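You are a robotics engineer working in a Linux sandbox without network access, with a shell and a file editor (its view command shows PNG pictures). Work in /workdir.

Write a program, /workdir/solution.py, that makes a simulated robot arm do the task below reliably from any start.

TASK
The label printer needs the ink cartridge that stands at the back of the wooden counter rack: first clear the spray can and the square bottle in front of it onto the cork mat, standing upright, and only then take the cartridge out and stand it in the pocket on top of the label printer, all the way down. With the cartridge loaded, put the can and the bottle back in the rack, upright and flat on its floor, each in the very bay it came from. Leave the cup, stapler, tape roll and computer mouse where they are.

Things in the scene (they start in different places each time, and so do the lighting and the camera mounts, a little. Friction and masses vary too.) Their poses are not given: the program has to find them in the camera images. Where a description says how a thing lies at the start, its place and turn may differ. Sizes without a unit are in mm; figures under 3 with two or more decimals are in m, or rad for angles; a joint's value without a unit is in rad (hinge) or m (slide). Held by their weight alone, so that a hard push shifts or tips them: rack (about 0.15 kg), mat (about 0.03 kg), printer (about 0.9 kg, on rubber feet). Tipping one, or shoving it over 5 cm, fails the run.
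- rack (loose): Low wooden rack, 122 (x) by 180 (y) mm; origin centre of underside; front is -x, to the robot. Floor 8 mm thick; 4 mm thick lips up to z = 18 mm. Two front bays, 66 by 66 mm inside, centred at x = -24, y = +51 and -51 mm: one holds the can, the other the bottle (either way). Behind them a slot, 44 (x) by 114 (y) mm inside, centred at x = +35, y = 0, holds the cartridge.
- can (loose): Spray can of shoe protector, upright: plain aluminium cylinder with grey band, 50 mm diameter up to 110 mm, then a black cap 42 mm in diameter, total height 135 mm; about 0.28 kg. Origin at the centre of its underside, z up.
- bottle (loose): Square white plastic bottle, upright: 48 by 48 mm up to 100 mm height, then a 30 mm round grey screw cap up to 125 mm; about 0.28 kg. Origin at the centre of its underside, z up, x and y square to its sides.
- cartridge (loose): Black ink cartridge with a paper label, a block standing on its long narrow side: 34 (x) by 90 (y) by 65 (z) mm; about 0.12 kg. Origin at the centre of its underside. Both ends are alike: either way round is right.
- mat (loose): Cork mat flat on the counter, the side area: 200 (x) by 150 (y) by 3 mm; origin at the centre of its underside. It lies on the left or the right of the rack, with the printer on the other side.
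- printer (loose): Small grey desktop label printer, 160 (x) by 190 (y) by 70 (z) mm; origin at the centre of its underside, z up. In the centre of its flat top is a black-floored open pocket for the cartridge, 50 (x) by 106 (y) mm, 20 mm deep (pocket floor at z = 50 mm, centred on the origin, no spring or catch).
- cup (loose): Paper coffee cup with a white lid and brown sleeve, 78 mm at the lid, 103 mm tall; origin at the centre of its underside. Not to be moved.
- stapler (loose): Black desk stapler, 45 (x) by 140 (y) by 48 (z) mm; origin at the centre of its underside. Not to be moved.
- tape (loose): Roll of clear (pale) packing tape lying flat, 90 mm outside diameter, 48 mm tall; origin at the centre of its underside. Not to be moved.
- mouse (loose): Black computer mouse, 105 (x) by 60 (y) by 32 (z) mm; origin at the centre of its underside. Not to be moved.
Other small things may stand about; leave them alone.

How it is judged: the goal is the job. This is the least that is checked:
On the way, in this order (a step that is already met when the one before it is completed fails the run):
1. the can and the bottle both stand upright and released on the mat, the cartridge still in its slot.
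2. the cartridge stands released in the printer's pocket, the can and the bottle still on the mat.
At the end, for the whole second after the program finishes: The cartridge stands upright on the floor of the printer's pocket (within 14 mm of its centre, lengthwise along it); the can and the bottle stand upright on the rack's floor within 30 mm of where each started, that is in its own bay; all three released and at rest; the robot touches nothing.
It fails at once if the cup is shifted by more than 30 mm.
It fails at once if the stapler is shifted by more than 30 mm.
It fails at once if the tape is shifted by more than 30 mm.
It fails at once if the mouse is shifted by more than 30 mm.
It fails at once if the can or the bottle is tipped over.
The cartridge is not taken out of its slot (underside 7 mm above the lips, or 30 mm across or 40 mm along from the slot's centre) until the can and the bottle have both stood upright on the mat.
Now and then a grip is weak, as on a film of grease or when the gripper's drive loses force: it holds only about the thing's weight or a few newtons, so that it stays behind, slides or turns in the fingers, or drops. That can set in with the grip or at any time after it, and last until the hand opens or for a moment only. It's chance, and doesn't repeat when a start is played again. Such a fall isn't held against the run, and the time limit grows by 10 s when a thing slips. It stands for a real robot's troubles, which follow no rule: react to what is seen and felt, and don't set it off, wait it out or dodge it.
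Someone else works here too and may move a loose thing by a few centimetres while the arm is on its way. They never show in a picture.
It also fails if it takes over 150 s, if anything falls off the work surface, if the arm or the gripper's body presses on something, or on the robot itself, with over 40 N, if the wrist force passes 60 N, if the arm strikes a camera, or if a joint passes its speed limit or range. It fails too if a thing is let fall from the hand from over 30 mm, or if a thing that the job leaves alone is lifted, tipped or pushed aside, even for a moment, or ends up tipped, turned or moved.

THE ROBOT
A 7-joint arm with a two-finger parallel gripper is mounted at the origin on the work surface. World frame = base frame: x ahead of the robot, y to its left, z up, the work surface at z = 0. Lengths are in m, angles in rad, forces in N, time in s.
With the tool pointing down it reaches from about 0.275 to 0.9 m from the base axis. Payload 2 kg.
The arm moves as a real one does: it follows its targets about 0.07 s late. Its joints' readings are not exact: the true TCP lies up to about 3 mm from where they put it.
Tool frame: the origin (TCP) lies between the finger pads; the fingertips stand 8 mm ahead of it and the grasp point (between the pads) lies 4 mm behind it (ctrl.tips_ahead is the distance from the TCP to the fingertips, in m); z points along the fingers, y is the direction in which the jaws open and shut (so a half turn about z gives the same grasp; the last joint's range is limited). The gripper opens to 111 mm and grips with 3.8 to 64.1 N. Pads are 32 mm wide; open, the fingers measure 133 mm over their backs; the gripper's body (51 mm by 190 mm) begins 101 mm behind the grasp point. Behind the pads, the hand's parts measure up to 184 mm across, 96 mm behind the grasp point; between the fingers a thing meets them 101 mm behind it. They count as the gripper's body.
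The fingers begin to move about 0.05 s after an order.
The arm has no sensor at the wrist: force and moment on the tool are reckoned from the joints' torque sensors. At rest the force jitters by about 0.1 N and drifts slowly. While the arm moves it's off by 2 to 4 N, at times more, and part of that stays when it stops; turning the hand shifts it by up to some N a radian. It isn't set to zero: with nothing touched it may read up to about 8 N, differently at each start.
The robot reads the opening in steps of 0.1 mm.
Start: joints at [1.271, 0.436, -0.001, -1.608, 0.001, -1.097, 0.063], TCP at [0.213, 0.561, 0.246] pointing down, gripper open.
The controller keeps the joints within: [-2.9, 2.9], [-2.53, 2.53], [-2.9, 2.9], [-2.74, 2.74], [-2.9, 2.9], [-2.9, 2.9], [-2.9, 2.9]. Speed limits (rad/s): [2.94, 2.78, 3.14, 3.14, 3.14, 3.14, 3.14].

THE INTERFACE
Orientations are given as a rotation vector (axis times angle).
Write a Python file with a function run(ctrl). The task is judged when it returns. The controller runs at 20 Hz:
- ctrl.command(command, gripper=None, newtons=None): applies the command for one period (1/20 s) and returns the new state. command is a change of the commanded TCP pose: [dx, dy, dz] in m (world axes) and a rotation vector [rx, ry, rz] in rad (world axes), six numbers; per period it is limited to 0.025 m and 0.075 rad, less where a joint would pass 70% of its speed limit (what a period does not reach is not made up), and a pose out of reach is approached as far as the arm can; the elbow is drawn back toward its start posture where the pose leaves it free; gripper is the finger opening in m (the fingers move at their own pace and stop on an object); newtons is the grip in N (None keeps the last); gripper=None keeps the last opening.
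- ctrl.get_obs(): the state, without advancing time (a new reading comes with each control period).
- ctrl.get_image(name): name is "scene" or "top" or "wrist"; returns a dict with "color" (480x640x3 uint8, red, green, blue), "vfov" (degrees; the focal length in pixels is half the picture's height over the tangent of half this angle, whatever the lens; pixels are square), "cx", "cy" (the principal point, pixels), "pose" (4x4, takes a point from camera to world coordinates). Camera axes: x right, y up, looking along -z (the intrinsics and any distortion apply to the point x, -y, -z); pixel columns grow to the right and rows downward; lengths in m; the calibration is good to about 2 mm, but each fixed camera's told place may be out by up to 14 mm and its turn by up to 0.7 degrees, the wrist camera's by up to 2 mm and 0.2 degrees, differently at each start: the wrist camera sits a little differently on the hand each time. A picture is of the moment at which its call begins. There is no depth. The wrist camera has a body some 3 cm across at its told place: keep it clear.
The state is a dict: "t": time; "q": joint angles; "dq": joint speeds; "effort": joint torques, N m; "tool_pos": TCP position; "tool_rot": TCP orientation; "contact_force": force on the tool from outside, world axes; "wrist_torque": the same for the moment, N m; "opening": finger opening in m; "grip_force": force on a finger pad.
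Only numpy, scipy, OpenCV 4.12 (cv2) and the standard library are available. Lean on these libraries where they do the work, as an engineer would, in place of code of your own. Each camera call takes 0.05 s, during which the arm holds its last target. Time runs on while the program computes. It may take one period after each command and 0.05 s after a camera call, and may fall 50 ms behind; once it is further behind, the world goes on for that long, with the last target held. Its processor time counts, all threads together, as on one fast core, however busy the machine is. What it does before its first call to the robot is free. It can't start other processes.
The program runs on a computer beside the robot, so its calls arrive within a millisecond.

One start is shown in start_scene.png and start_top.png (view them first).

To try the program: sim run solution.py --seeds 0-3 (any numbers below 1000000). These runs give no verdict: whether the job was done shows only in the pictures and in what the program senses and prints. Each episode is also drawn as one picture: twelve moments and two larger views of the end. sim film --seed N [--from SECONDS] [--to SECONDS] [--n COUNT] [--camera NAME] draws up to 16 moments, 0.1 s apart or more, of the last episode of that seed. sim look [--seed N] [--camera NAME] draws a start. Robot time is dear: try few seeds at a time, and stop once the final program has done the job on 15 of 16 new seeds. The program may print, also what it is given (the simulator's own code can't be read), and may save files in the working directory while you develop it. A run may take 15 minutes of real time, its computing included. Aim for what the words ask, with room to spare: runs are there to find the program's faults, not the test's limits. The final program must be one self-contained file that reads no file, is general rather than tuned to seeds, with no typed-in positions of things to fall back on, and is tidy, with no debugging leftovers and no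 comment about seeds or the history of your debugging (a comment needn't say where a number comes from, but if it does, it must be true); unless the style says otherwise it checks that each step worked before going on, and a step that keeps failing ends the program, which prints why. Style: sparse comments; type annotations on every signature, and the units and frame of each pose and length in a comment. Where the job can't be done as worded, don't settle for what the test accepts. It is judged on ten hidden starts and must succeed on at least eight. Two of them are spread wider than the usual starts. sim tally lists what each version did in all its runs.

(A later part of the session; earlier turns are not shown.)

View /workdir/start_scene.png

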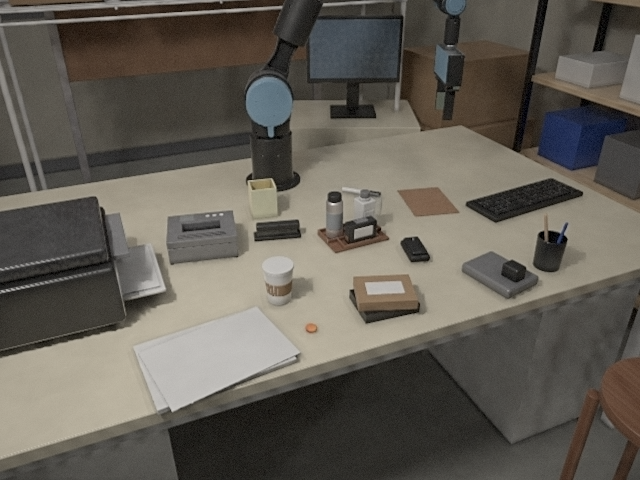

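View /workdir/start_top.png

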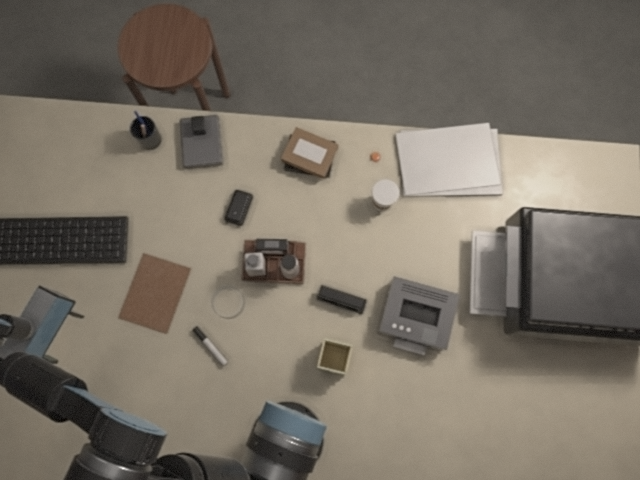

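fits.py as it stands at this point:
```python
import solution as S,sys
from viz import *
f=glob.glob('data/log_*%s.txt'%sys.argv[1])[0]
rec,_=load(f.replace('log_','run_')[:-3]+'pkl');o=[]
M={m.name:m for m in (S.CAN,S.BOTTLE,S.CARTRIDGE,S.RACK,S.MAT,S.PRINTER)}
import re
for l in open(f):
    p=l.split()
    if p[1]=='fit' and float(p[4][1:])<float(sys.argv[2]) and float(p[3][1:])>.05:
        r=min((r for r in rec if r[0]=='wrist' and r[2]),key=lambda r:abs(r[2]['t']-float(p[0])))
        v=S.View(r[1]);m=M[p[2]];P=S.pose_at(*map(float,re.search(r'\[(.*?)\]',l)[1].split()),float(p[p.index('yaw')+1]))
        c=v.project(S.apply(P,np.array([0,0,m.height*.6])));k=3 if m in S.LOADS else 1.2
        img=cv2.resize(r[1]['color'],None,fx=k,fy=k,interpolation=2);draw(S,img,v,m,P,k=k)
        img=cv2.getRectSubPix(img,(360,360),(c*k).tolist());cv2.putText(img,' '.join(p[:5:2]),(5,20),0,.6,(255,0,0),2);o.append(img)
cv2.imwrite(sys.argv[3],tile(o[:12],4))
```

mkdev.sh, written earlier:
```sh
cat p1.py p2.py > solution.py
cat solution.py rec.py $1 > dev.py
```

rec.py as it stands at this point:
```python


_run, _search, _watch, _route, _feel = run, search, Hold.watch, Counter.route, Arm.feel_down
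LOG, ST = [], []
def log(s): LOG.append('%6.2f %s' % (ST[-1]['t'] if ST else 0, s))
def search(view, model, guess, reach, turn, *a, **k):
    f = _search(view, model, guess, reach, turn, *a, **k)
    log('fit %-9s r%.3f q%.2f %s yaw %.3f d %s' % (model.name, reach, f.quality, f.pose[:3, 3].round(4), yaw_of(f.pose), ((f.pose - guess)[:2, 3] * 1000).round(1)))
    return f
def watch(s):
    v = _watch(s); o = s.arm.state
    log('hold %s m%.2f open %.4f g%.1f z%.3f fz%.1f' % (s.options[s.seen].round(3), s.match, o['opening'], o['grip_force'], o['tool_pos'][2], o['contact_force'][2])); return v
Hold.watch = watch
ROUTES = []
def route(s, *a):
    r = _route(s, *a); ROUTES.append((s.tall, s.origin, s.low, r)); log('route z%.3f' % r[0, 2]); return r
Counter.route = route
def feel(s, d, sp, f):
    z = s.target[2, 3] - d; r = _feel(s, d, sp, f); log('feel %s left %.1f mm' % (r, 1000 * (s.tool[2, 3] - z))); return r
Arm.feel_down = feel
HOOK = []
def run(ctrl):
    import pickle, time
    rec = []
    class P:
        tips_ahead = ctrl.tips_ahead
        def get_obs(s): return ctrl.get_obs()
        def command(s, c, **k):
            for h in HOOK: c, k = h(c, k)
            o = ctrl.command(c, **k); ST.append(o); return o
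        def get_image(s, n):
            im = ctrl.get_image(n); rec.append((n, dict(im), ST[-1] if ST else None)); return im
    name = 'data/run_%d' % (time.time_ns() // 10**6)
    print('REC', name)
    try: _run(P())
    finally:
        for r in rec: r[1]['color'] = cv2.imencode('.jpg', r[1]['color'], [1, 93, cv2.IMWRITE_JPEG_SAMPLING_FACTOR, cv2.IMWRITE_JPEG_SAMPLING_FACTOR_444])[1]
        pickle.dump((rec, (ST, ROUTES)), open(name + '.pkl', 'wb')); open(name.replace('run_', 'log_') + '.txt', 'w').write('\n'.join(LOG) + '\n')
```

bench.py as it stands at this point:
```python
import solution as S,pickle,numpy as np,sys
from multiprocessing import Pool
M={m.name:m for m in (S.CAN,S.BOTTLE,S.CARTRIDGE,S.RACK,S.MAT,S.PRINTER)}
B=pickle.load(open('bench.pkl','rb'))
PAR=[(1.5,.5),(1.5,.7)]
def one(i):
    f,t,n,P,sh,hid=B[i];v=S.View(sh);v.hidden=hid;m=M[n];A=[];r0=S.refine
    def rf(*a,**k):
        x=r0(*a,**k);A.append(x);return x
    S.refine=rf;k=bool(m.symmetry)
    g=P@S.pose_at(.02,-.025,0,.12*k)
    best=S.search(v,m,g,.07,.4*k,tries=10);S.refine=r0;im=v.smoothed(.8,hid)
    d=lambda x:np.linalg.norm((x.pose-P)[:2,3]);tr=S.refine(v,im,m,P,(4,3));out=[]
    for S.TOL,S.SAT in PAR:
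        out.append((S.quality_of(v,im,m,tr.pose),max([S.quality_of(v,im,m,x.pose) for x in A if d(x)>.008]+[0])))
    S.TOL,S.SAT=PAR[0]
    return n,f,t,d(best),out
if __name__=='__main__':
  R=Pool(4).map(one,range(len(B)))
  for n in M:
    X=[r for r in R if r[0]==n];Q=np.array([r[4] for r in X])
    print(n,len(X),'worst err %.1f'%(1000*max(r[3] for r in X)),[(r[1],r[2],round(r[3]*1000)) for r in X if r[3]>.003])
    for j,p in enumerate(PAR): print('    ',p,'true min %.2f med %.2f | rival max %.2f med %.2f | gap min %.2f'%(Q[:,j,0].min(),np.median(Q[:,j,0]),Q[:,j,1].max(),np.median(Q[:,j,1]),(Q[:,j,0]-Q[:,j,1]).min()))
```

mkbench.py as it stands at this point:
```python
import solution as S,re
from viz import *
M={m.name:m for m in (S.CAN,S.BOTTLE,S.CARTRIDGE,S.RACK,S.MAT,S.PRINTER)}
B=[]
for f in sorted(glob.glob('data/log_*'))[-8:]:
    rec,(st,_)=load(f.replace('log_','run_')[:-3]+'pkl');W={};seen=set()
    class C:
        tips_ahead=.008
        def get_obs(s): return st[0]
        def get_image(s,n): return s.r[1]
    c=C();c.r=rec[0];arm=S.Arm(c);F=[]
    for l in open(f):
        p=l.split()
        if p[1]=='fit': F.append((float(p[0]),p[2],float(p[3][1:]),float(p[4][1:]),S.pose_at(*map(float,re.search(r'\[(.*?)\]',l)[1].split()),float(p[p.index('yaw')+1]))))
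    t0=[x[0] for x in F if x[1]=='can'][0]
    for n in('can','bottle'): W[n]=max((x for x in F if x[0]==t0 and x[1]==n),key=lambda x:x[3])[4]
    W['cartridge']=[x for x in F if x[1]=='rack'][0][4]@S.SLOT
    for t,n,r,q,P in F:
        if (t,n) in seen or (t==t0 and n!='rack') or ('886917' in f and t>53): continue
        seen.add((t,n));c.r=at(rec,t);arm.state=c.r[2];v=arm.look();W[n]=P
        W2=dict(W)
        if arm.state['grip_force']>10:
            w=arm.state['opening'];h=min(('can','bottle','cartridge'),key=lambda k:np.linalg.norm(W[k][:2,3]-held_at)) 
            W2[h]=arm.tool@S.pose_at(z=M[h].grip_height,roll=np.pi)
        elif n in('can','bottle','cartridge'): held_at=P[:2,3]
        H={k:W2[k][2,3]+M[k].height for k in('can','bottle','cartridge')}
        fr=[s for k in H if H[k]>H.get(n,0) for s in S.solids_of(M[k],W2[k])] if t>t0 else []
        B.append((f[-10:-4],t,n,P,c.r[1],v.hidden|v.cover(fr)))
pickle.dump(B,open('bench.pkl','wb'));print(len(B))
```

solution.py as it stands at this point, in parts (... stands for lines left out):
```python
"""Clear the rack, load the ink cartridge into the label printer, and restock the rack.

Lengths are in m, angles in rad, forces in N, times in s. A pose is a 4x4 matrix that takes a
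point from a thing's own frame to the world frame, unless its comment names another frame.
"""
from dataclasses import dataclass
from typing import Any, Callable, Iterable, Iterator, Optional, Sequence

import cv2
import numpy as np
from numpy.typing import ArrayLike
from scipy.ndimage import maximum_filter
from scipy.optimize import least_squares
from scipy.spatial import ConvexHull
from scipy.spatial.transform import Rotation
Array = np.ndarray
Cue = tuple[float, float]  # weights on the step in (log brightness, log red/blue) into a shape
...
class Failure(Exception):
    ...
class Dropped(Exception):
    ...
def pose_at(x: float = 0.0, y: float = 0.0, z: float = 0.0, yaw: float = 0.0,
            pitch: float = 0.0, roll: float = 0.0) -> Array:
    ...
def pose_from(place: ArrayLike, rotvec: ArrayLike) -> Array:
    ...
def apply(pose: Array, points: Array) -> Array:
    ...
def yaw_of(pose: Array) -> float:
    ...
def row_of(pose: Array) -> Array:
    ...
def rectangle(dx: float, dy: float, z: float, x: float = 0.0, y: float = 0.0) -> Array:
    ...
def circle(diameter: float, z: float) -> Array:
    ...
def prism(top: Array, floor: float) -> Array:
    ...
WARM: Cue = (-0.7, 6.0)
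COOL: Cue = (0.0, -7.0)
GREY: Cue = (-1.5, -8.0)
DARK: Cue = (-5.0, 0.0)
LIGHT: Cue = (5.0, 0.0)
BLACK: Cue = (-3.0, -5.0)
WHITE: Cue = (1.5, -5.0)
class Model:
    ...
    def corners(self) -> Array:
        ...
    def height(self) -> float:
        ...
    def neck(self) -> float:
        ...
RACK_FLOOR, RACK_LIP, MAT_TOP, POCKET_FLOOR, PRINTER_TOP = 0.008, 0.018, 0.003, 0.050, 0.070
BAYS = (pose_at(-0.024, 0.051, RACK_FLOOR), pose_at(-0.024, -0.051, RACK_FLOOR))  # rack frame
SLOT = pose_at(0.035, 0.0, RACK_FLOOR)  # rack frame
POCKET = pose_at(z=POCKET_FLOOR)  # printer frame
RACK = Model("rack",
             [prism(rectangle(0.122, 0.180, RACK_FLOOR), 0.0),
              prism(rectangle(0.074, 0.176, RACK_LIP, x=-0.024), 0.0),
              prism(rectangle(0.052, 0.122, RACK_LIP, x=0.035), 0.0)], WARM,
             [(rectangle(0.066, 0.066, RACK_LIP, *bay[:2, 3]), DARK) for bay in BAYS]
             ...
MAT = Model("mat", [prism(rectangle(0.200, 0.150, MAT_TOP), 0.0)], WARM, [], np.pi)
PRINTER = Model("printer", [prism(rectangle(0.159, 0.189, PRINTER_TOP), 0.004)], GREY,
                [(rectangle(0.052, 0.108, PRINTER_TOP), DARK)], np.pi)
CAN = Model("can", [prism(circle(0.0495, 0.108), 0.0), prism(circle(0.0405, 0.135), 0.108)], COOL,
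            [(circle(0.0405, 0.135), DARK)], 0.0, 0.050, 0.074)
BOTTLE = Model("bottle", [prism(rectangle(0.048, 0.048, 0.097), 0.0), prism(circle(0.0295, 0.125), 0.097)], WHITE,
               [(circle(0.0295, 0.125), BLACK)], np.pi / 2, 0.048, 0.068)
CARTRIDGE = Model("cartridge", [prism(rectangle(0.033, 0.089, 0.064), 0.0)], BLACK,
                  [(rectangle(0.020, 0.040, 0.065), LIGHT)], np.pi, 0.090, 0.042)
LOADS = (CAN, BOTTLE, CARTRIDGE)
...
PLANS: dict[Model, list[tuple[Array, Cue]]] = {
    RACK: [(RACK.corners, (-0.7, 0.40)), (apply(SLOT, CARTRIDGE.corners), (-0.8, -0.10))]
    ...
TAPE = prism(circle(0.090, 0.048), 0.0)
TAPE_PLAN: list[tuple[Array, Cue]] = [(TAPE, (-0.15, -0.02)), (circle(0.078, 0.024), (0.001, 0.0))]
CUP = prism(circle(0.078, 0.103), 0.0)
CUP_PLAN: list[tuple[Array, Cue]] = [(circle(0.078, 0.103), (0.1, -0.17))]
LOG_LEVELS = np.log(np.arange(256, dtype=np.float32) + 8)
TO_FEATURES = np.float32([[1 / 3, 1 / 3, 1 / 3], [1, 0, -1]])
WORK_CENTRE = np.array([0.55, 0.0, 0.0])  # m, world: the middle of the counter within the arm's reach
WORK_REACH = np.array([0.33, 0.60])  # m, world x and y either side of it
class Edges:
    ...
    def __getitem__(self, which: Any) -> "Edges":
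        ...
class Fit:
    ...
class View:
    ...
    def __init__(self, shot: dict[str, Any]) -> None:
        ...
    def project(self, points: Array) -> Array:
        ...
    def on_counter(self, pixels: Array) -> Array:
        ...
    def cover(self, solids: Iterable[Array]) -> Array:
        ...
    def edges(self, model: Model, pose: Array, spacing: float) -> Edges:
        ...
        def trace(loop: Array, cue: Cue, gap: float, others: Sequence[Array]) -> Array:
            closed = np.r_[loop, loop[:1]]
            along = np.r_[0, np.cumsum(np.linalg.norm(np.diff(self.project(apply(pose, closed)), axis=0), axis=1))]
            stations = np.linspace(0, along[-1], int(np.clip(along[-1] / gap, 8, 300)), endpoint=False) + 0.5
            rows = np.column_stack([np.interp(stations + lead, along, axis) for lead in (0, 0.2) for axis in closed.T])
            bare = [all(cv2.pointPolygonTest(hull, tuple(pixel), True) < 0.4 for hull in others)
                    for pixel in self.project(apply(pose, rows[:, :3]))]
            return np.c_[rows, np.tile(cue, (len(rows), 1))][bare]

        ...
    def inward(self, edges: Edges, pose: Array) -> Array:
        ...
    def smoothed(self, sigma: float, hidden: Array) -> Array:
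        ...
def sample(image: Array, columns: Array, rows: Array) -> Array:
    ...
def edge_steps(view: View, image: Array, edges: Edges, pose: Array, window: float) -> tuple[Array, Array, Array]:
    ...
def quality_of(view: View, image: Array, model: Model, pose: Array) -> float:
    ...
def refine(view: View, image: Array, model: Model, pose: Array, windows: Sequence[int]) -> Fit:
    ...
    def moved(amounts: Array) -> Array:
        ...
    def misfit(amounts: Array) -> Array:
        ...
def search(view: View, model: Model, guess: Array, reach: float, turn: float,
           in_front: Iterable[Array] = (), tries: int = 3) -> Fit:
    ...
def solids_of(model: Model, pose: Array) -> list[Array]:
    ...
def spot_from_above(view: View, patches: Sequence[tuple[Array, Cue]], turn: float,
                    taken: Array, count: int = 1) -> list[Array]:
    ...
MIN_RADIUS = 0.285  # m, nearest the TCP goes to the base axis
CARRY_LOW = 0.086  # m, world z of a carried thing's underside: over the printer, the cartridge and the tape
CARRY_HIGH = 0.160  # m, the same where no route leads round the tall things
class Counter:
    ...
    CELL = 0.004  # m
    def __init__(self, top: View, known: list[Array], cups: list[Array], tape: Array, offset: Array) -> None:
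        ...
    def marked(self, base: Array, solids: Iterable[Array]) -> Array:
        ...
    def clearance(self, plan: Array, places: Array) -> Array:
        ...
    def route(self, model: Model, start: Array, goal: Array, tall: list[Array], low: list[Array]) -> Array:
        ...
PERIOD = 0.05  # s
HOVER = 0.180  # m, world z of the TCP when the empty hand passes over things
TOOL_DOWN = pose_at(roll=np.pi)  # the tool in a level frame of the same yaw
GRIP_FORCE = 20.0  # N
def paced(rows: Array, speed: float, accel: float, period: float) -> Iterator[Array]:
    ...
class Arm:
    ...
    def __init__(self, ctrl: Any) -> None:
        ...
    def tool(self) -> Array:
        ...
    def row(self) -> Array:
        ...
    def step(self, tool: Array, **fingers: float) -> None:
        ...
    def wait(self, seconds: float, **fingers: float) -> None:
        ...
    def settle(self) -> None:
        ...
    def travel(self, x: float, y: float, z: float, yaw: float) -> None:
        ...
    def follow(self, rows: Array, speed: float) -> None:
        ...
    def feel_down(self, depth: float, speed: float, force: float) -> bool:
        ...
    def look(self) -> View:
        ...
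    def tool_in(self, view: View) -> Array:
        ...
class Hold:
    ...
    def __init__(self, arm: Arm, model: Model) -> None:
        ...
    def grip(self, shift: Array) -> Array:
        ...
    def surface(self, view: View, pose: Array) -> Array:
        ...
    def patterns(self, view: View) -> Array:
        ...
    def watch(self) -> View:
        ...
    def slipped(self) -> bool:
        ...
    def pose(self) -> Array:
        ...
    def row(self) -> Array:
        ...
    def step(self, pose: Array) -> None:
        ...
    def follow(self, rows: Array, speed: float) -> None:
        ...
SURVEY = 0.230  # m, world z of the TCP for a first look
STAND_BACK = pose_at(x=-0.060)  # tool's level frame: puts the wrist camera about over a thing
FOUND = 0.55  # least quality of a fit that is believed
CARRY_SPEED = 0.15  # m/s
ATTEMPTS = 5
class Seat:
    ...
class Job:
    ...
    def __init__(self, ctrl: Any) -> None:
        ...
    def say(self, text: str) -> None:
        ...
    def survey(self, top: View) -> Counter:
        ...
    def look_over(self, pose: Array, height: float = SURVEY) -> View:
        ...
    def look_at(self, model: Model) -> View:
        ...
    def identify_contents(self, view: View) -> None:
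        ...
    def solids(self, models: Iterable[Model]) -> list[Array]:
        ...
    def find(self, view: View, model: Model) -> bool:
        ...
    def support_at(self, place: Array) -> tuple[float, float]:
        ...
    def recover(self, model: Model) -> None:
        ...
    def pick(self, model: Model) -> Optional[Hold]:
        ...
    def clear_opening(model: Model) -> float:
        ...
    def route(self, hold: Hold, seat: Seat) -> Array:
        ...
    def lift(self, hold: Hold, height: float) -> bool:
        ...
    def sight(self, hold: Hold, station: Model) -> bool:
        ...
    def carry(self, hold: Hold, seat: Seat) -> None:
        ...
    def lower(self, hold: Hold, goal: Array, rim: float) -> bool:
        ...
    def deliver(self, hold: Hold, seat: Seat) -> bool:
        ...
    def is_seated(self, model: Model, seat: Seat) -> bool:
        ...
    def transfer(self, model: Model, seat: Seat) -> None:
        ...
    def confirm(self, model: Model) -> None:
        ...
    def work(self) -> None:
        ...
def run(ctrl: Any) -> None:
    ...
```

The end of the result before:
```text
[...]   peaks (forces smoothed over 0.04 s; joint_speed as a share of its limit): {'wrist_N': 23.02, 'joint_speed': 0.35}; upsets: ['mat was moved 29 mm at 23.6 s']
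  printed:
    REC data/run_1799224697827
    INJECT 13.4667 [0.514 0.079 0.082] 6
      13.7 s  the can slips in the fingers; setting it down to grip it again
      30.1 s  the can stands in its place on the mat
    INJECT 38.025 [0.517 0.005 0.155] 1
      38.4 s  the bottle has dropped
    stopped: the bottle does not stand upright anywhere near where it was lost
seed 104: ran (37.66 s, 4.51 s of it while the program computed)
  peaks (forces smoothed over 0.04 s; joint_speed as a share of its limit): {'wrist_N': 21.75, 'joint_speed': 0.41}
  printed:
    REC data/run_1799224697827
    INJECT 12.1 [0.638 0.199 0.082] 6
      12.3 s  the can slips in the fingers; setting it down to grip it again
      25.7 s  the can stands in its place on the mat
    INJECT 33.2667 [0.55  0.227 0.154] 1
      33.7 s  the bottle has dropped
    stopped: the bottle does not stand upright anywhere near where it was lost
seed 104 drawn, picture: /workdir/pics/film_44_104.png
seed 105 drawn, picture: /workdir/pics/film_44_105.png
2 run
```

```bash
cd /workdir; sed -i "s|(time.time_ns() // 10\*\*6)|(time.time_ns() // 10**3)|" rec.py; tail -12 data/log_1799224697827.txt; python3 -c "
import cv2,numpy as np
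cv2.imwrite('m1.png',np.vstack([cv2.imread(f'pics/film_44_{s}.png')[675:] for s in (104,105)]))"; sim film --seed 104 --from 33.3 --to 34.0 --n 8 --camera wrist
```

View /workdir/m1.png

```text
 37.33 hold [0. 0.] m0.95 open 0.0481 g19.9 z0.154 fz-1.0
 37.42 hold [0. 0.] m0.94 open 0.0481 g19.9 z0.154 fz-1.8
 37.52 hold [0. 0.] m0.94 open 0.0481 g19.9 z0.154 fz-1.5
 37.62 hold [0. 0.] m0.94 open 0.0481 g19.9 z0.154 fz-1.9
 37.73 hold [0. 0.] m0.94 open 0.0481 g19.9 z0.154 fz-1.8
 37.83 hold [0. 0.] m0.94 open 0.0481 g19.9 z0.154 fz-1.7
 37.92 hold [0. 0.] m0.93 open 0.0481 g19.9 z0.154 fz-1.2
 38.02 hold [0. 0.] m0.93 open 0.0481 g19.9 z0.155 fz-1.7
 38.12 hold [0. 0.] m0.91 open 0.0481 g19.9 z0.155 fz-2.4
 38.23 hold [0.034 0.   ] m0.77 open 0.0492 g0.0 z0.155 fz1.5
 38.33 hold [0.034 0.   ] m0.37 open 0.0314 g0.0 z0.156 fz0.4
 40.67 fit bottle    r0.150 q0.55 [0.5654 0.1291 0.003 ] yaw -0.521 d [ 45.8 153.3]
picture: /workdir/pics/part_2_104.png
```

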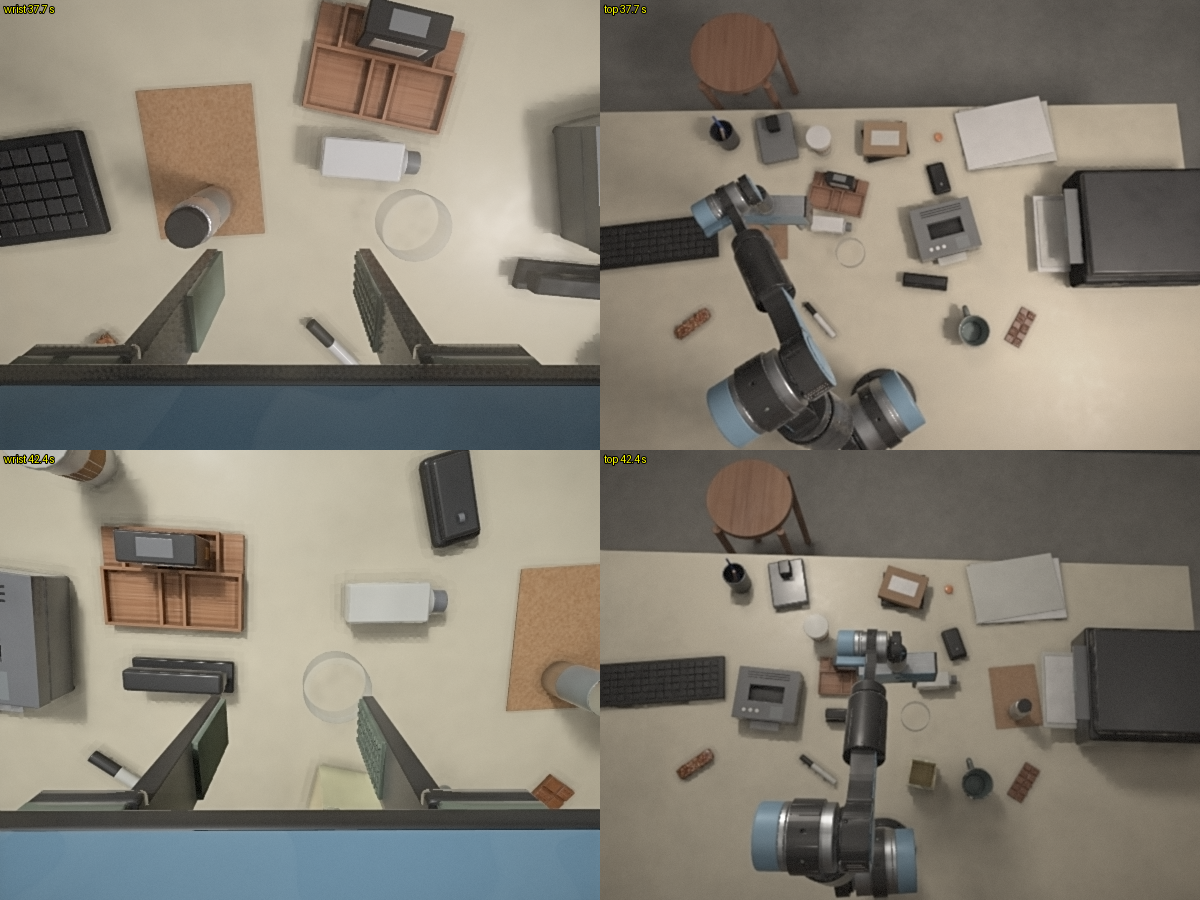

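```bash
cd /workdir; sed -i 's/Any, Callable, /Any, /' p1.py; sed -n 227p solution.py; python3 - <<'E'
s=open('p1.py').read()
a="            along = np.r_[0, np.cumsum(np.linalg.norm(np.diff(self.project(apply(pose, closed)), axis=0), axis=1))]\n"
print([l for l in s.splitlines() if len(l)>119])
s=s.replace("""            rows = np.column_stack([np.interp(stations + lead, along, axis) for lead in (0, 0.2) for axis in closed.T])
""","""            rows = np.column_stack([np.interp(stations + lead, along, axis)
                                    for lead in (0, 0.2) for axis in closed.T])
""")
open('p1.py','w').write(s)
E
sh mkdev.sh; sed -n '/^# -* route planning/,$p' solution.py | sed -n '/^class Hold/,$p'
```

```text
        rows += [trace(loop, cue, spacing * (0.5 if model in LOADS else 1), []) for loop, cue in model.marks if eye[2] > loop[0, 2]]
['        rows += [trace(loop, cue, spacing * (0.5 if model in LOADS else 1), []) for loop, cue in model.marks if eye[2] > loop[0, 2]]']
class Hold:
    """A thing in the fingers, tracked for sliding and turning against a picture taken when it was gripped."""

    def __init__(self, arm: Arm, model: Model) -> None:
        self.arm, self.model = arm, model
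        slides, tilts = np.meshgrid(np.arange(-0.008, model.height - model.grip_height + 0.008, 0.002),
                                    np.linspace(-0.3, 0.3, 31))
        self.options = np.c_[slides.ravel(), tilts.ravel()]  # m down the thing's axis, rad about the jaws' axis
        self.seen = int(np.linalg.norm(self.options, axis=1).argmin())
        self.shift = np.zeros(2)  # the option that the arm's moves allow for
        self.match = 1.0
        self.last_seen = self.pose
        view = arm.look()
        tool = arm.tool_in(view)
        points = self.surface(view, tool @ self.grip(self.shift))
        pixels = np.array([view.project(apply(tool @ self.grip(option), points)) for option in self.options])
        self.columns, self.rows = pixels.astype(np.float32).transpose(2, 0, 1)
        self.first = self.recent = self.patterns(view)[self.seen]

    def grip(self, shift: Array) -> Array:
        """The thing's pose in the tool frame after a slide (m) and a tilt (rad)."""
        upside_down = pose_from([0, 0, self.model.grip_height + shift[0]], [np.pi, 0, 0])
        return pose_from([0, 0, 0], [0, shift[1], 0]) @ upside_down

    def surface(self, view: View, pose: Array) -> Array:
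        """Points (m, thing's frame) on the thing's visible surface."""
        inside = cv2.erode(view.cover(solids_of(self.model, pose)) & (1 - view.hidden), np.ones((17, 17)))
        pixels = 5 * np.argwhere(inside[::5, ::5])[:, ::-1]
        eye = apply(np.linalg.inv(pose), view.pose[:3, 3])
        rays = np.c_[pixels, np.ones(len(pixels))] @ np.linalg.inv((view.matrix @ pose)[:, :3]).T
        depth = np.full(len(rays), np.inf)
        for solid in self.model.solids:
            planes = ConvexHull(solid).equations
            slopes = rays @ planes[:, :3].T
            crossings = -(planes[:, :3] @ eye + planes[:, 3]) / (slopes + 1e-12)
            entry = np.where(slopes < 0, crossings, -np.inf).max(axis=1)
            hit = entry < np.where(slopes > 0, crossings, np.inf).min(axis=1)
            depth[hit] = np.minimum(depth, entry)[hit]
        return (eye + rays * depth[:, None])[np.isfinite(depth)]

    def patterns(self, view: View) -> Array:
        """For each option, a unit vector of the brightness and the sharp detail at the surface points."""
        brightness = cv2.GaussianBlur(view.features[..., 0], (0, 0), 1.5)
        detail = cv2.GaussianBlur(np.sqrt(np.abs(view.features[..., 0] - brightness)), (0, 0), 1.5)
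        parts = []
        for image, weight in ((brightness, 0.3), (detail, 0.7)):
            values = np.nan_to_num(sample(image, self.columns, self.rows))
            values -= values.mean(axis=1, keepdims=True)
            parts.append(values * (weight ** 0.5 / np.linalg.norm(values, axis=1, keepdims=True)))
        return np.hstack(parts)

    def watch(self) -> View:
        """Take a picture and update how the thing sits in the fingers."""
        if self.arm.state["opening"] < self.model.neck - 0.005:
            raise Dropped
        view = self.arm.look()
        patterns = self.patterns(view)
        matches = patterns @ (self.first + self.recent) / 2
        best = int((matches - 0.3 * np.abs(self.options[:, 1])).argmax())
        if matches[best] > max(0.45, matches[self.seen] + 0.04):
            self.seen = best
        self.match = float(matches[self.seen])
        if self.match > 0.45:
            self.last_seen = self.arm.tool_in(view) @ self.grip(self.options[self.seen])
            self.recent = 0.7 * self.recent + 0.3 * patterns[self.seen]  # follows the changing reflections
        return view

    @property
    def slipped(self) -> bool:
        slide, tilt = self.options[self.seen]
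        return abs(slide) > 0.007 or abs(tilt) > 0.1 or self.arm.state["grip_force"] < GRIP_FORCE / 2

    @property
    def pose(self) -> Array:
        """Where the thing is."""
        return self.arm.tool @ self.grip(self.options[self.seen])

    @property
    def row(self) -> Array:
        """x, y, z (m, world) and yaw (rad) to which the thing has been sent."""
        return row_of(self.arm.target @ self.grip(self.shift))

    def step(self, pose: Array) -> None:
        """Head the thing for the pose for two periods, easing into any change in how it sits."""
        self.shift += (self.options[self.seen] - self.shift).clip([-0.008, -0.04], [0.008, 0.04])
        self.arm.step(pose @ np.linalg.inv(self.grip(self.shift)))
        self.watch()

    def follow(self, rows: Array, speed: float) -> None:
        """Move the thing along rows of x, y, z (m, world) and yaw (rad) at speed (m/s)."""
        for pose in paced(rows, speed, 0.5, 2 * PERIOD):
            self.step(pose)
        for _ in range(10):
            self.step(pose_at(*rows[-1]))
            if np.allclose(self.shift, self.options[self.seen]):
                break


# ---------------------------------------------------------------- the job

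SURVEY = 0.230  # m, world z of the TCP for a first look
STAND_BACK = pose_at(x=-0.060)  # tool's level frame: puts the wrist camera about over a thing
FOUND = 0.55  # least quality of a fit that is believed
CARRY_SPEED = 0.15  # m/s
ATTEMPTS = 5


@dataclass(frozen=True, eq=False)
class Seat:
    """A place where a thing is to stand."""
    name: str
    station: Model
    pose: Array  # station's frame
    rim: float  # m above the seat: what the thing may catch on
    slack: float  # m either way in the seat's x and y within which the thing counts as on it


class Job:
    """The task, with the last known pose of each thing and the seat that each load stands on."""

    def __init__(self, ctrl: Any) -> None:
        self.arm = Arm(ctrl)
        self.poses: dict[Model, Array] = {}
        self.seats: dict[Model, Seat] = {}
        self.counter = self.survey(View(ctrl.get_image("top")))

    def say(self, text: str) -> None:
        print(f"{self.arm.state['t']:6.1f} s  {text}")

    def survey(self, top: View) -> Counter:
        """Spot the three stations from above, confirm each with the wrist camera, and map the rest."""
        taken = np.zeros_like(top.hidden)
        spotted, known, offsets = {}, [], []
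        for model, turn in ((MAT, np.pi / 2), (RACK, 0.9), (PRINTER, np.pi / 2)):
            spotted[model] = spot_from_above(top, PLANS[model], turn, taken, count=3)
            taken |= top.cover(solids_of(model, spotted[model][0]))
        cups = spot_from_above(top, CUP_PLAN, 0.0, taken, count=3)
        tape = spot_from_above(top, TAPE_PLAN, 0.0, taken)[0]
        for model in sorted((MAT, PRINTER), key=lambda model: -spotted[model][0][1, 3]) + [RACK]:
            for rough in spotted[model]:
                view = self.look_over(rough)
                fit = search(view, model, rough, 0.08, 0.3, tries=5)
                if fit.quality > FOUND:
                    break
            else:
                raise Failure(f"cannot find the {model.name}")
            self.poses[model] = fit.pose
            known += [apply(rough, corners) for corners, _ in PLANS[model]]
            offsets.append((fit.pose - rough)[:3, 3])
        self.identify_contents(view)
        return Counter(top, known, cups, tape, np.median(offsets, axis=0))

    def look_over(self, pose: Array, height: float = SURVEY) -> View:
        """A wrist picture from about straight over the pose, with the TCP at height (m, world z)."""
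        yaw = yaw_of(pose)
        self.arm.travel(*(pose_at(*pose[:3, 3], yaw) @ STAND_BACK)[:2, 3], height, yaw)
        return self.arm.look()

    def look_at(self, model: Model) -> View:
        """A close wrist picture of the thing from about straight above."""
        return self.look_over(self.poses[model], max(HOVER, self.poses[model][2, 3] + model.height + 0.035))

    def identify_contents(self, view: View) -> None:
        """Find which bay holds the can and which the bottle."""
        rack = self.poses[RACK]
        options = [{model: (bay, search(view, model, rack @ bay, 0.012, 0.3 * bool(model.symmetry)))
                    for model, bay in zip((CAN, BOTTLE), bays)} for bays in (BAYS, BAYS[::-1])]
        for model, (bay, fit) in max(options, key=lambda both: sum(fit.quality for _, fit in both.values())).items():
            self.poses[model] = fit.pose if model.symmetry else pose_at(*fit.pose[:3, 3], yaw_of(rack))
            self.seats[model] = Seat("bay", RACK, bay, RACK_LIP - RACK_FLOOR, 0.011)
        self.poses[CARTRIDGE] = rack @ SLOT
        self.seats[CARTRIDGE] = Seat("slot", RACK, SLOT, RACK_LIP - RACK_FLOOR, 0.014)

    def solids(self, models: Iterable[Model]) -> list[Array]:
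        """Corners (m, world) of the things' convex parts."""
        return [solid for model in models for solid in solids_of(model, self.poses[model])]

    def find(self, view: View, model: Model) -> bool:
        """Update the thing's pose from the picture, allowing for someone having moved it; False if not seen."""
        guess = self.poses[model]
        heights = {load: self.poses[load][2, 3] + load.height for load in LOADS}
        in_front = self.solids(load for load in LOADS if heights[load] > heights.get(model, 0.0))
        turns = bool(model.symmetry)
        fit = search(view, model, guess, 0.012, 0.1 * turns, in_front)
        if fit.quality < 0.85:
            far = search(view, model, guess, 0.07, 0.4 * turns, in_front, tries=5)
            fit = far if far.quality > fit.quality + 0.1 else fit
        if fit.quality < FOUND:
            return False
        self.poses[model] = fit.pose if turns else pose_at(*fit.pose[:3, 3], yaw_of(guess))
        for load, seat in self.seats.items():
            if seat.station is model:
                self.poses[load] = fit.pose @ np.linalg.inv(guess) @ self.poses[load]
        return True

    def support_at(self, place: Array) -> tuple[float, float]:
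        """World z (m) of what is under a world place (m), and the height (m) of the rims about it."""
        for station, half_x, half_y, floor, rim in ((PRINTER, 0.015, 0.020, POCKET_FLOOR, PRINTER_TOP),
                                                    (PRINTER, 0.080, 0.095, PRINTER_TOP, PRINTER_TOP),
                                                    (RACK, 0.061, 0.090, RACK_FLOOR, RACK_LIP),
                                                    (MAT, 0.100, 0.075, MAT_TOP, MAT_TOP)):
            if (np.abs(apply(np.linalg.inv(self.poses[station]), place)[:2]) < (half_x, half_y)).all():
                return floor, rim - floor
        return 0.0, 0.0

    def recover(self, model: Model) -> None:
        """Look for a thing that is not where it should be."""
        self.seats.pop(model, None)
        place, yaw = self.poses[model][:3, 3], yaw_of(self.poses[model])
        view = self.look_over(self.poses[model], SURVEY + 0.05)
        in_front = self.solids(load for load in (CAN, BOTTLE) if load is not model)
        floors = {self.support_at(place + [x, y, 0])[0] for x in (-0.06, 0, 0.06) for y in (-0.06, 0, 0.06)}
        fits = [search(view, model, pose_at(*place[:2], floor, yaw), 0.15, model.symmetry / 2, in_front, tries=6)
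                for floor in {PRINTER_TOP if floor >= POCKET_FLOOR else MAT_TOP for floor in floors}]
        fit = max(fits, key=lambda fit: fit.quality)
        if fit.quality < FOUND + 0.1:
            raise Failure(f"the {model.name} does not stand upright anywhere near where it was lost")
        place = fit.pose[:3, 3]
        self.poses[model] = pose_at(*place[:2], self.support_at(place)[0], yaw_of(fit.pose) if model.symmetry else yaw)

    def pick(self, model: Model) -> Optional[Hold]:
        """Grip the thing where it stands; None if that did not work."""
        arm = self.arm
        arm.step(arm.target, gripper=self.clear_opening(model))
        for _ in range(4):
            expected = self.poses[model]
            if not self.find(self.look_at(model), model):
                self.say(f"the {model.name} is not where it was")
                self.recover(model)
            elif np.linalg.norm((self.poses[model] - expected)[:3, 3]) < 0.012:
                break
        else:
            return None
        x, y, floor, yaw = row_of(self.poses[model])
        above = floor + model.height + 0.025
        arm.travel(x, y, arm.row[2], yaw)
        if arm.row[2] > above + 0.03:
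            arm.travel(x, y, above, yaw)
        if arm.feel_down(arm.row[2] - floor - model.grip_height, 0.08, 8.0):
            self.say(f"the fingers met something on the way down to the {model.name}")
            return None
        arm.settle()
        arm.wait(0.45, gripper=0.0, newtons=GRIP_FORCE)
        if abs(arm.state["opening"] - model.grip_width) > 0.004:
            self.say(f"the fingers stopped at {1000 * arm.state['opening']:.0f} mm, which is not the {model.name}")
            arm.wait(0.5, gripper=self.clear_opening(model))
            return None
        self.seats.pop(model, None)
        return Hold(arm, model)

    @staticmethod
    def clear_opening(model: Model) -> float:
        """Finger opening (m) with which the hand passes the thing and its neighbours."""
        return min(model.grip_width + 0.032, 0.111)

    def route(self, hold: Hold, seat: Seat) -> Array:
        """Rows of x, y, z (m, world) and yaw (rad) from where the thing is to above the seat."""
        others = [load for load in LOADS if load is not hold.model]
        tall = [load for load in others if self.poses[load][2, 3] + load.height > CARRY_LOW - 0.008]
        low = [load for load in others if load not in tall] + [RACK, PRINTER]
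        return self.counter.route(hold.model, pose_at(*hold.row), self.poses[seat.station] @ seat.pose,
                                  self.solids(tall), self.solids(low))

    def lift(self, hold: Hold, height: float) -> bool:
        """Raise the thing's underside to height (m, world z); False as soon as it slips."""
        start, tool = hold.row, self.arm.target
        for pose in paced(np.array([[0, 0, 0, 0], [0, 0, height - start[2], 0]]), 0.15, 0.4, 2 * PERIOD):
            self.arm.step(pose @ tool)
            hold.watch()
            if hold.slipped:
                return False
        return True

    def sight(self, hold: Hold, station: Model) -> bool:
        """Update a station's pose while holding a thing."""
        self.arm.settle()
        view = hold.watch()
        self.poses[hold.model] = hold.pose
        return self.find(view, station)

    def carry(self, hold: Hold, seat: Seat) -> None:
        """Bring the lifted thing straight over the seat."""
        rows = self.route(hold, seat)
        if any(other.station is seat.station and load is not CARTRIDGE for load, other in self.seats.items()):
            # A tall neighbour stands there: stop short, in case it has been moved.
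            far = np.linalg.norm(rows[:, :2] - rows[-1, :2], axis=1) > 0.09
            if far.sum() > 5:
                hold.follow(np.r_[[hold.row], rows[far]], CARRY_SPEED)
                self.sight(hold, seat.station)
                rows = self.route(hold, seat)
        for _ in range(ATTEMPTS):
            if rows[0, 2] > hold.row[2] + 0.005:
                hold.follow(np.array([hold.row, rows[0]]), 0.15)
            rows[:, 2] = max(rows[0, 2], hold.row[2])
            hold.follow(rows, CARRY_SPEED)
            if not self.sight(hold, seat.station):
                self.say(f"no clear view of the {seat.station.name}; stepping back")
                back = pose_at(*rows[-1, :2], CARRY_HIGH, rows[-1, 3])
                hold.follow(np.array([hold.row, row_of(back), row_of(back @ STAND_BACK)]), 0.15)
                self.sight(hold, seat.station)
            elif np.linalg.norm((self.poses[seat.station] @ seat.pose)[:2, 3] - rows[-1, :2]) < 0.006:
                return
            rows = self.route(hold, seat)
        raise Failure(f"cannot line the {hold.model.name} up with its {seat.name}")

    def lower(self, hold: Hold, goal: Array, rim: float) -> bool:
        """Lower the thing onto the goal pose past rims rim (m) high; False if it is stopped above it."""
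        hold.shift = hold.options[hold.seen].copy()
        start, end = hold.row, row_of(goal)
        above = end + [0, 0, rim + (0.020 if hold.slipped or hold.match < 0.6 else 0.008), 0]
        if start[2] > above[2]:
            hold.follow(np.array([start, [*end[:2], max(start[2] - 0.01, above[2]), end[3]], above]), 0.12)
        self.poses[hold.model] = goal
        for _ in range(2):
            self.arm.settle()
            touched = self.arm.feel_down(max(hold.pose[2, 3] - end[2], 0.0) + 0.008, 0.013, 2.0)
            hold.watch()
            if not touched or hold.pose[2, 3] - end[2] < max(0.005, rim / 2):
                return True
        return rim == 0

    def deliver(self, hold: Hold, seat: Seat) -> bool:
        """Move the gripped thing to the seat; False if it slipped at once and has been set down again."""
        origin = self.poses[hold.model]
        if not self.lift(hold, max(self.route(hold, seat)[0, 2], origin[2, 3] + 0.03)):
            self.say(f"the {hold.model.name} slips in the fingers; setting it down to grip it again")
            self.lower(hold, origin, self.support_at(origin[:3, 3])[1])
            return False
        for _ in range(3):
            self.carry(hold, seat)
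            if hold.slipped:
                self.say(f"the {hold.model.name} has slipped on the way; allowing for that")
            if self.lower(hold, self.poses[seat.station] @ seat.pose, seat.rim):
                break
            self.say(f"the {hold.model.name} caught on the rim of its {seat.name}")
            hold.follow(np.array([hold.row, hold.row * [1, 1, 0, 1] + [0, 0, CARRY_LOW, 0]]), 0.15)
        else:
            raise Failure(f"the {hold.model.name} does not go down into its {seat.name}")
        return True

    def is_seated(self, model: Model, seat: Seat) -> bool:
        """Whether the released thing is seen to stand upright on the seat."""
        view = self.look_at(model)
        if not (self.find(view, model) and self.find(view, seat.station)):
            return False
        offset = np.linalg.inv(self.poses[seat.station] @ seat.pose) @ self.poses[model]
        return bool(np.abs(offset[:2, 3]).max() < seat.slack)

    def transfer(self, model: Model, seat: Seat) -> None:
        """Stand the thing on the seat, trying again after a slip, a drop or a miss."""
        for _ in range(ATTEMPTS):
            hold = self.pick(model)
            if hold is None:
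                continue
            try:
                delivered = self.deliver(hold, seat)
            except Dropped:
                self.say(f"the {model.name} has dropped")
                self.poses[model] = pose_at(*row_of(hold.last_seen))
                self.arm.travel(*self.arm.row[:2], SURVEY, self.arm.row[3])
                self.arm.wait(0.4, gripper=self.clear_opening(model))
                self.recover(model)
                delivered = abs(self.poses[model][2, 3] - seat.pose[2, 3]) < 0.001
            else:
                self.arm.wait(0.4, gripper=self.clear_opening(model))
            if delivered and self.is_seated(model, seat):
                self.seats[model] = seat
                self.say(f"the {model.name} stands in its {seat.name}")
                return
        raise Failure(f"the {model.name} is still not in its {seat.name} after {ATTEMPTS} attempts")

    def confirm(self, model: Model) -> None:
        """Check that the thing is still on its seat now that a neighbour has been set down, and mend it if not."""
        seat = self.seats.pop(model)
        if self.is_seated(model, seat):
            self.seats[model] = seat
        else:
            self.transfer(model, seat)

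    def work(self) -> None:
        """Nearer thing to the farther spot first, and back in reverse: neither has to pass the other."""
        bays = {model: self.seats[model] for model in (CAN, BOTTLE)}
        mat, rack = self.poses[MAT], self.poses[RACK]
        order = sorted(bays, key=lambda model: np.linalg.norm((self.poses[model] - mat)[:2, 3]))
        towards = np.copysign(1.0, apply(np.linalg.inv(mat), rack[:3, 3]))
        for model, x in zip(order, (-0.052, 0.052)):
            spot = pose_at(towards[0] * x, towards[1] * 0.010, MAT_TOP)  # mat frame
            self.transfer(model, Seat("place on the mat", MAT, spot, 0.0, 0.018))
        self.confirm(order[0])
        self.transfer(CARTRIDGE, Seat("pocket", PRINTER, POCKET, PRINTER_TOP - POCKET_FLOOR, 0.010))
        for model in reversed(order):
            self.transfer(model, bays[model])
        self.confirm(order[1])
        self.say("done")


def run(ctrl: Any) -> None:
    try:
        Job(ctrl).work()
    except Failure as failure:
        print(f"stopped: {failure}")
```

```bash
cd /workdir; python3 - <<'E'
def R(a,b):
    global s
    assert s.count(a)==1,(a,s.count(a))
    s=s.replace(a,b)
s=open('p1.py').read()
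R("        rows += [trace(loop, cue, spacing * (0.5 if model in LOADS else 1), []) for loop, cue in model.marks if eye[2] > loop[0, 2]]",
"        gap = spacing / 2 if model in LOADS else spacing  # a load's marks are surer than its silhouette\n        rows += [trace(loop, cue, gap, []) for loop, cue in model.marks if eye[2] > loop[0, 2]]")
open('p1.py','w').write(s)
s=open('p2.py').read()
R("{PRINTER_TOP if floor >= POCKET_FLOOR else MAT_TOP for floor in floors}","{floor if floor >= POCKET_FLOOR else MAT_TOP for floor in floors}")
R('''        cups = spot_from''','''        mat_y, rack_y = spotted[MAT][0][1, 3], spotted[RACK][0][1, 3]
        spotted[PRINTER].sort(key=lambda pose: (pose[1, 3] > rack_y) == (mat_y > rack_y))  # across from the mat first
        cups = spot_from''')
R("# tool's level frame: puts","# tool's level frame; puts")
open('p2.py','w').write(s)
E
sh mkdev.sh; awk 'length>120{print FNR}' solution.py; python3 -m pyflakes solution.py; sim run solution.py --seeds 2000-2007 2>&1 | grep -vE "stands in|printed"
```

```text
seed 2000: ran (96.63 s, 7.93 s of it while the program computed)
  peaks (forces smoothed over 0.04 s; joint_speed as a share of its limit): {'wrist_N': 17.18, 'joint_speed': 0.28}; upsets: ['mat was moved 18 mm at 2.9 s']
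      21.8 s  the bottle is not where it was
      24.1 s  the bottle is not where it was
      95.0 s  done
seed 2001: ran (82.7 s, 4.8 s of it while the program computed)
  peaks (forces smoothed over 0.04 s; joint_speed as a share of its limit): {'wrist_N': 16.86, 'joint_speed': 0.37}
      81.3 s  done
seed 2002: ran (77.78 s, 5.88 s of it while the program computed)
  peaks (forces smoothed over 0.04 s; joint_speed as a share of its limit): {'wrist_N': 25.58, 'joint_speed': 0.48}
      76.4 s  done
seed 2003: ran (79.83 s, 6.23 s of it while the program computed)
  peaks (forces smoothed over 0.04 s; joint_speed as a share of its limit): {'wrist_N': 25.37, 'joint_speed': 0.35}
      78.5 s  done
seed 2004: ran (78.83 s, 5.28 s of it while the program computed)
  peaks (forces smoothed over 0.04 s; joint_speed as a share of its limit): {'wrist_N': 18.92, 'joint_speed': 0.3}; upsets: ['mat was moved 35 mm at 3.3 s']
      77.4 s  done
seed 2005: ran (82.18 s, 6.92 s of it while the program computed)
  peaks (forces smoothed over 0.04 s; joint_speed as a share of its limit): {'wrist_N': 17.51, 'joint_speed': 0.38}; upsets: ['mat was moved 27 mm at 15.7 s']
      80.8 s  done
seed 2006: ran (80.29 s, 6.39 s of it while the program computed)
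  peaks (forces smoothed over 0.04 s; joint_speed as a share of its limit): {'wrist_N': 20.73, 'joint_speed': 0.4}; upsets: ['mat was moved 24 mm at 4.5 s']
      78.7 s  done
seed 2007: ran (79.63 s, 4.97 s of it while the program computed)
  peaks (forces smoothed over 0.04 s; joint_speed as a share of its limit): {'wrist_N': 23.36, 'joint_speed': 0.43}; upsets: ['mat was moved 34 mm at 5.6 s']
      78.3 s  done
seed 2000 drawn, picture: /workdir/pics/film_52_2000.png
seed 2001 drawn, picture: /workdir/pics/film_52_2001.png
seed 2002 drawn, picture: /workdir/pics/film_52_2002.png
seed 2003 drawn, picture: /workdir/pics/film_52_2003.png
seed 2004 drawn, picture: /workdir/pics/film_52_2004.png
seed 2005 drawn, picture: /workdir/pics/film_52_2005.png
seed 2006 drawn, picture: /workdir/pics/film_52_2006.png
seed 2007 drawn, picture: /workdir/pics/film_52_2007.png
8 run
```

```bash
cd /workdir; sim run dev.py --seeds 2000 | head -8; f=$(ls -t data/log_* | head -1); grep "fit bottle" $f; python3 fits.py ${f: -10:6} .75 m1.png
```

View /workdir/m1.png

```text
seed 2000: ran (93.33 s, 8.48 s of it while the program computed)
  peaks (forces smoothed over 0.04 s; joint_speed as a share of its limit): {'wrist_N': 17.17, 'joint_speed': 0.28}; upsets: ['mat was moved 18 mm at 3.3 s']
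  printed:
    REC data/run_1799225316471365
      20.4 s  the can stands in its place on the mat
      34.8 s  the bottle stands in its place on the mat
      50.1 s  the cartridge stands in its pocket
      65.9 s  the bottle stands in its bay
  8.27 fit bottle    r0.012 q0.61 [ 0.6211 -0.0701  0.008 ] yaw 0.009 d [ 0.2 -2.9]
  8.27 fit bottle    r0.012 q0.30 [0.611  0.0357 0.008 ] yaw -0.254 d [-8.2  1. ]
 22.34 fit bottle    r0.012 q0.56 [ 0.621  -0.0702  0.008 ] yaw 0.021 d [-0.1 -0.1]
 22.34 fit bottle    r0.070 q0.56 [ 0.621  -0.0702  0.008 ] yaw 0.021 d [-0.1 -0.1]
 34.75 fit bottle    r0.012 q0.64 [0.5909 0.3232 0.003 ] yaw 0.008 d [-0.3 -0.6]
 34.75 fit bottle    r0.070 q0.64 [0.5909 0.3232 0.003 ] yaw 0.008 d [-0.3 -0.6]
 53.28 fit bottle    r0.012 q0.64 [0.5909 0.3231 0.003 ] yaw 0.007 d [-0.1 -1.3]
 53.28 fit bottle    r0.070 q0.64 [0.5909 0.3231 0.003 ] yaw 0.007 d [-0.1 -1.3]
 65.89 fit bottle    r0.012 q0.56 [ 0.6217 -0.069   0.008 ] yaw 0.021 d [ 0.9 -0.5]
 65.89 fit bottle    r0.070 q0.56 [ 0.6217 -0.069   0.008 ] yaw 0.021 d [ 0.9 -0.5]
 81.30 fit bottle    r0.012 q0.54 [ 0.6218 -0.069   0.008 ] yaw 0.014 d [-0.6 -0.5]
 81.30 fit bottle    r0.070 q0.54 [ 0.6218 -0.069   0.008 ] yaw 0.014 d [-0.6 -0.5]
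 81.88 fit bottle    r0.012 q0.56 [ 0.6217 -0.0689  0.008 ] yaw 0.019 d [-0.6 -0.3]
 81.88 fit bottle    r0.070 q0.56 [ 0.6217 -0.0689  0.008 ] yaw 0.019 d [-0.6 -0.3]
 90.93 fit bottle    r0.012 q0.57 [ 0.6212 -0.069   0.008 ] yaw 0.022 d [ 0.2 -0.6]
 90.93 fit bottle    r0.070 q0.57 [ 0.6212 -0.069   0.008 ] yaw 0.022 d [ 0.2 -0.6]
```

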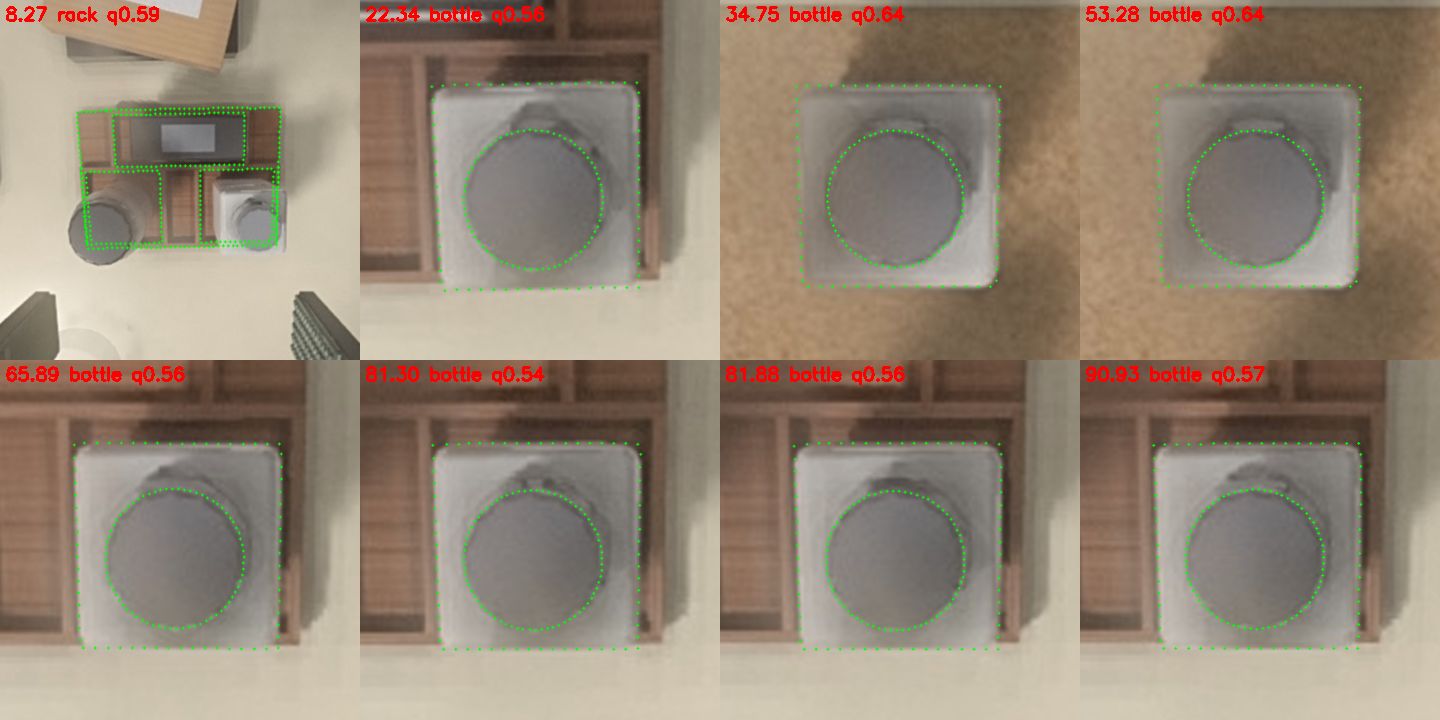

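```bash
cd /workdir; sed -i "s/for f in sorted(glob.glob('data\/log_\*'))\[-8:\]:/for f in [g for g in glob.glob('data\/log_*') if g[-10:-4] in '669665 669666 669682 669762 885661 886917 889706 000682 471365 279411 279414 279476 279604']:/" mkbench.py; python3 mkbench.py
cat > dims.py <<'E'
import solution as S,pickle,numpy as np
from dataclasses import replace
from solution import prism,rectangle as Rr,circle
B=pickle.load(open('bench.pkl','rb'));D={}
for f,t,n,P,sh,hid in B:
    v=S.View(sh);D.setdefault(n,[]).append((v,v.smoothed(.8,hid),P))
rng=np.random.default_rng(0)
def ev(n,m,tag):
    S.LOADS=S.LOADS+(m,) if n in('bottle','can','cartridge') else S.LOADS
    q=np.array([S.refine(v,im,m,P,(4,3)).quality for v,im,P in D[n]])
    r=np.array([max(S.refine(v,im,m,P@S.pose_at(.03*np.cos(a),.03*np.sin(a)),(5,3)).quality for a in np.arange(0,6.2,.785)) for v,im,P in D[n][::2]])
    print(n,tag,'true med %.2f low'%np.median(q),np.sort(q)[:4].round(2),'rival max %.2f'%r.max())
for o in((1.5,-5),(0.5,-8),(0,-9)):
  for c in((-3,-5),(-6,-5),(-8,0),(-8,-6)): ev('bottle',replace(S.BOTTLE,outline=o,marks=[(circle(.0295,.125),c)]),(o,c))
for m in(S.CAN,S.CARTRIDGE,S.RACK,S.MAT,S.PRINTER): ev(m.name,m,'now')
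E
OMP_NUM_THREADS=1 python3 dims.py
```

```text
326
bottle ((1.5, -5), (-3, -5)) true med 0.81 low [0.54 0.55 0.56 0.56] rival max 0.36
bottle ((1.5, -5), (-6, -5)) true med 0.86 low [0.69 0.72 0.72 0.72] rival max 0.49
bottle ((1.5, -5), (-8, 0)) true med 0.86 low [0.69 0.76 0.76 0.76] rival max 0.54
bottle ((1.5, -5), (-8, -6)) true med 0.87 low [0.71 0.76 0.76 0.76] rival max 0.52
bottle ((0.5, -8), (-3, -5)) true med 0.84 low [0.58 0.58 0.59 0.61] rival max 0.37
bottle ((0.5, -8), (-6, -5)) true med 0.90 low [0.74 0.75 0.75 0.76] rival max 0.51
bottle ((0.5, -8), (-8, 0)) true med 0.90 low [0.76 0.77 0.78 0.79] rival max 0.56
bottle ((0.5, -8), (-8, -6)) true med 0.90 low [0.77 0.78 0.78 0.79] rival max 0.53
bottle ((0, -9), (-3, -5)) true med 0.84 low [0.6  0.6  0.6  0.62] rival max 0.44
bottle ((0, -9), (-6, -5)) true med 0.90 low [0.76 0.77 0.77 0.78] rival max 0.51
bottle ((0, -9), (-8, 0)) true med 0.91 low [0.78 0.78 0.79 0.79] rival max 0.56
bottle ((0, -9), (-8, -6)) true med 0.91 low [0.79 0.8  0.8  0.8 ] rival max 0.53
can now true med 0.95 low [0.6  0.79 0.8  0.87] rival max 0.43
cartridge now true med 0.89 low [0.66 0.69 0.75 0.77] rival max 0.40
rack now true med 0.96 low [0.59 0.65 0.67 0.69] rival max 0.72
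mat now true med 0.83 low [0.64 0.67 0.68 0.69] rival max 0.60
printer now true med 0.88 low [0.71 0.73 0.73 0.75] rival max 0.73
```

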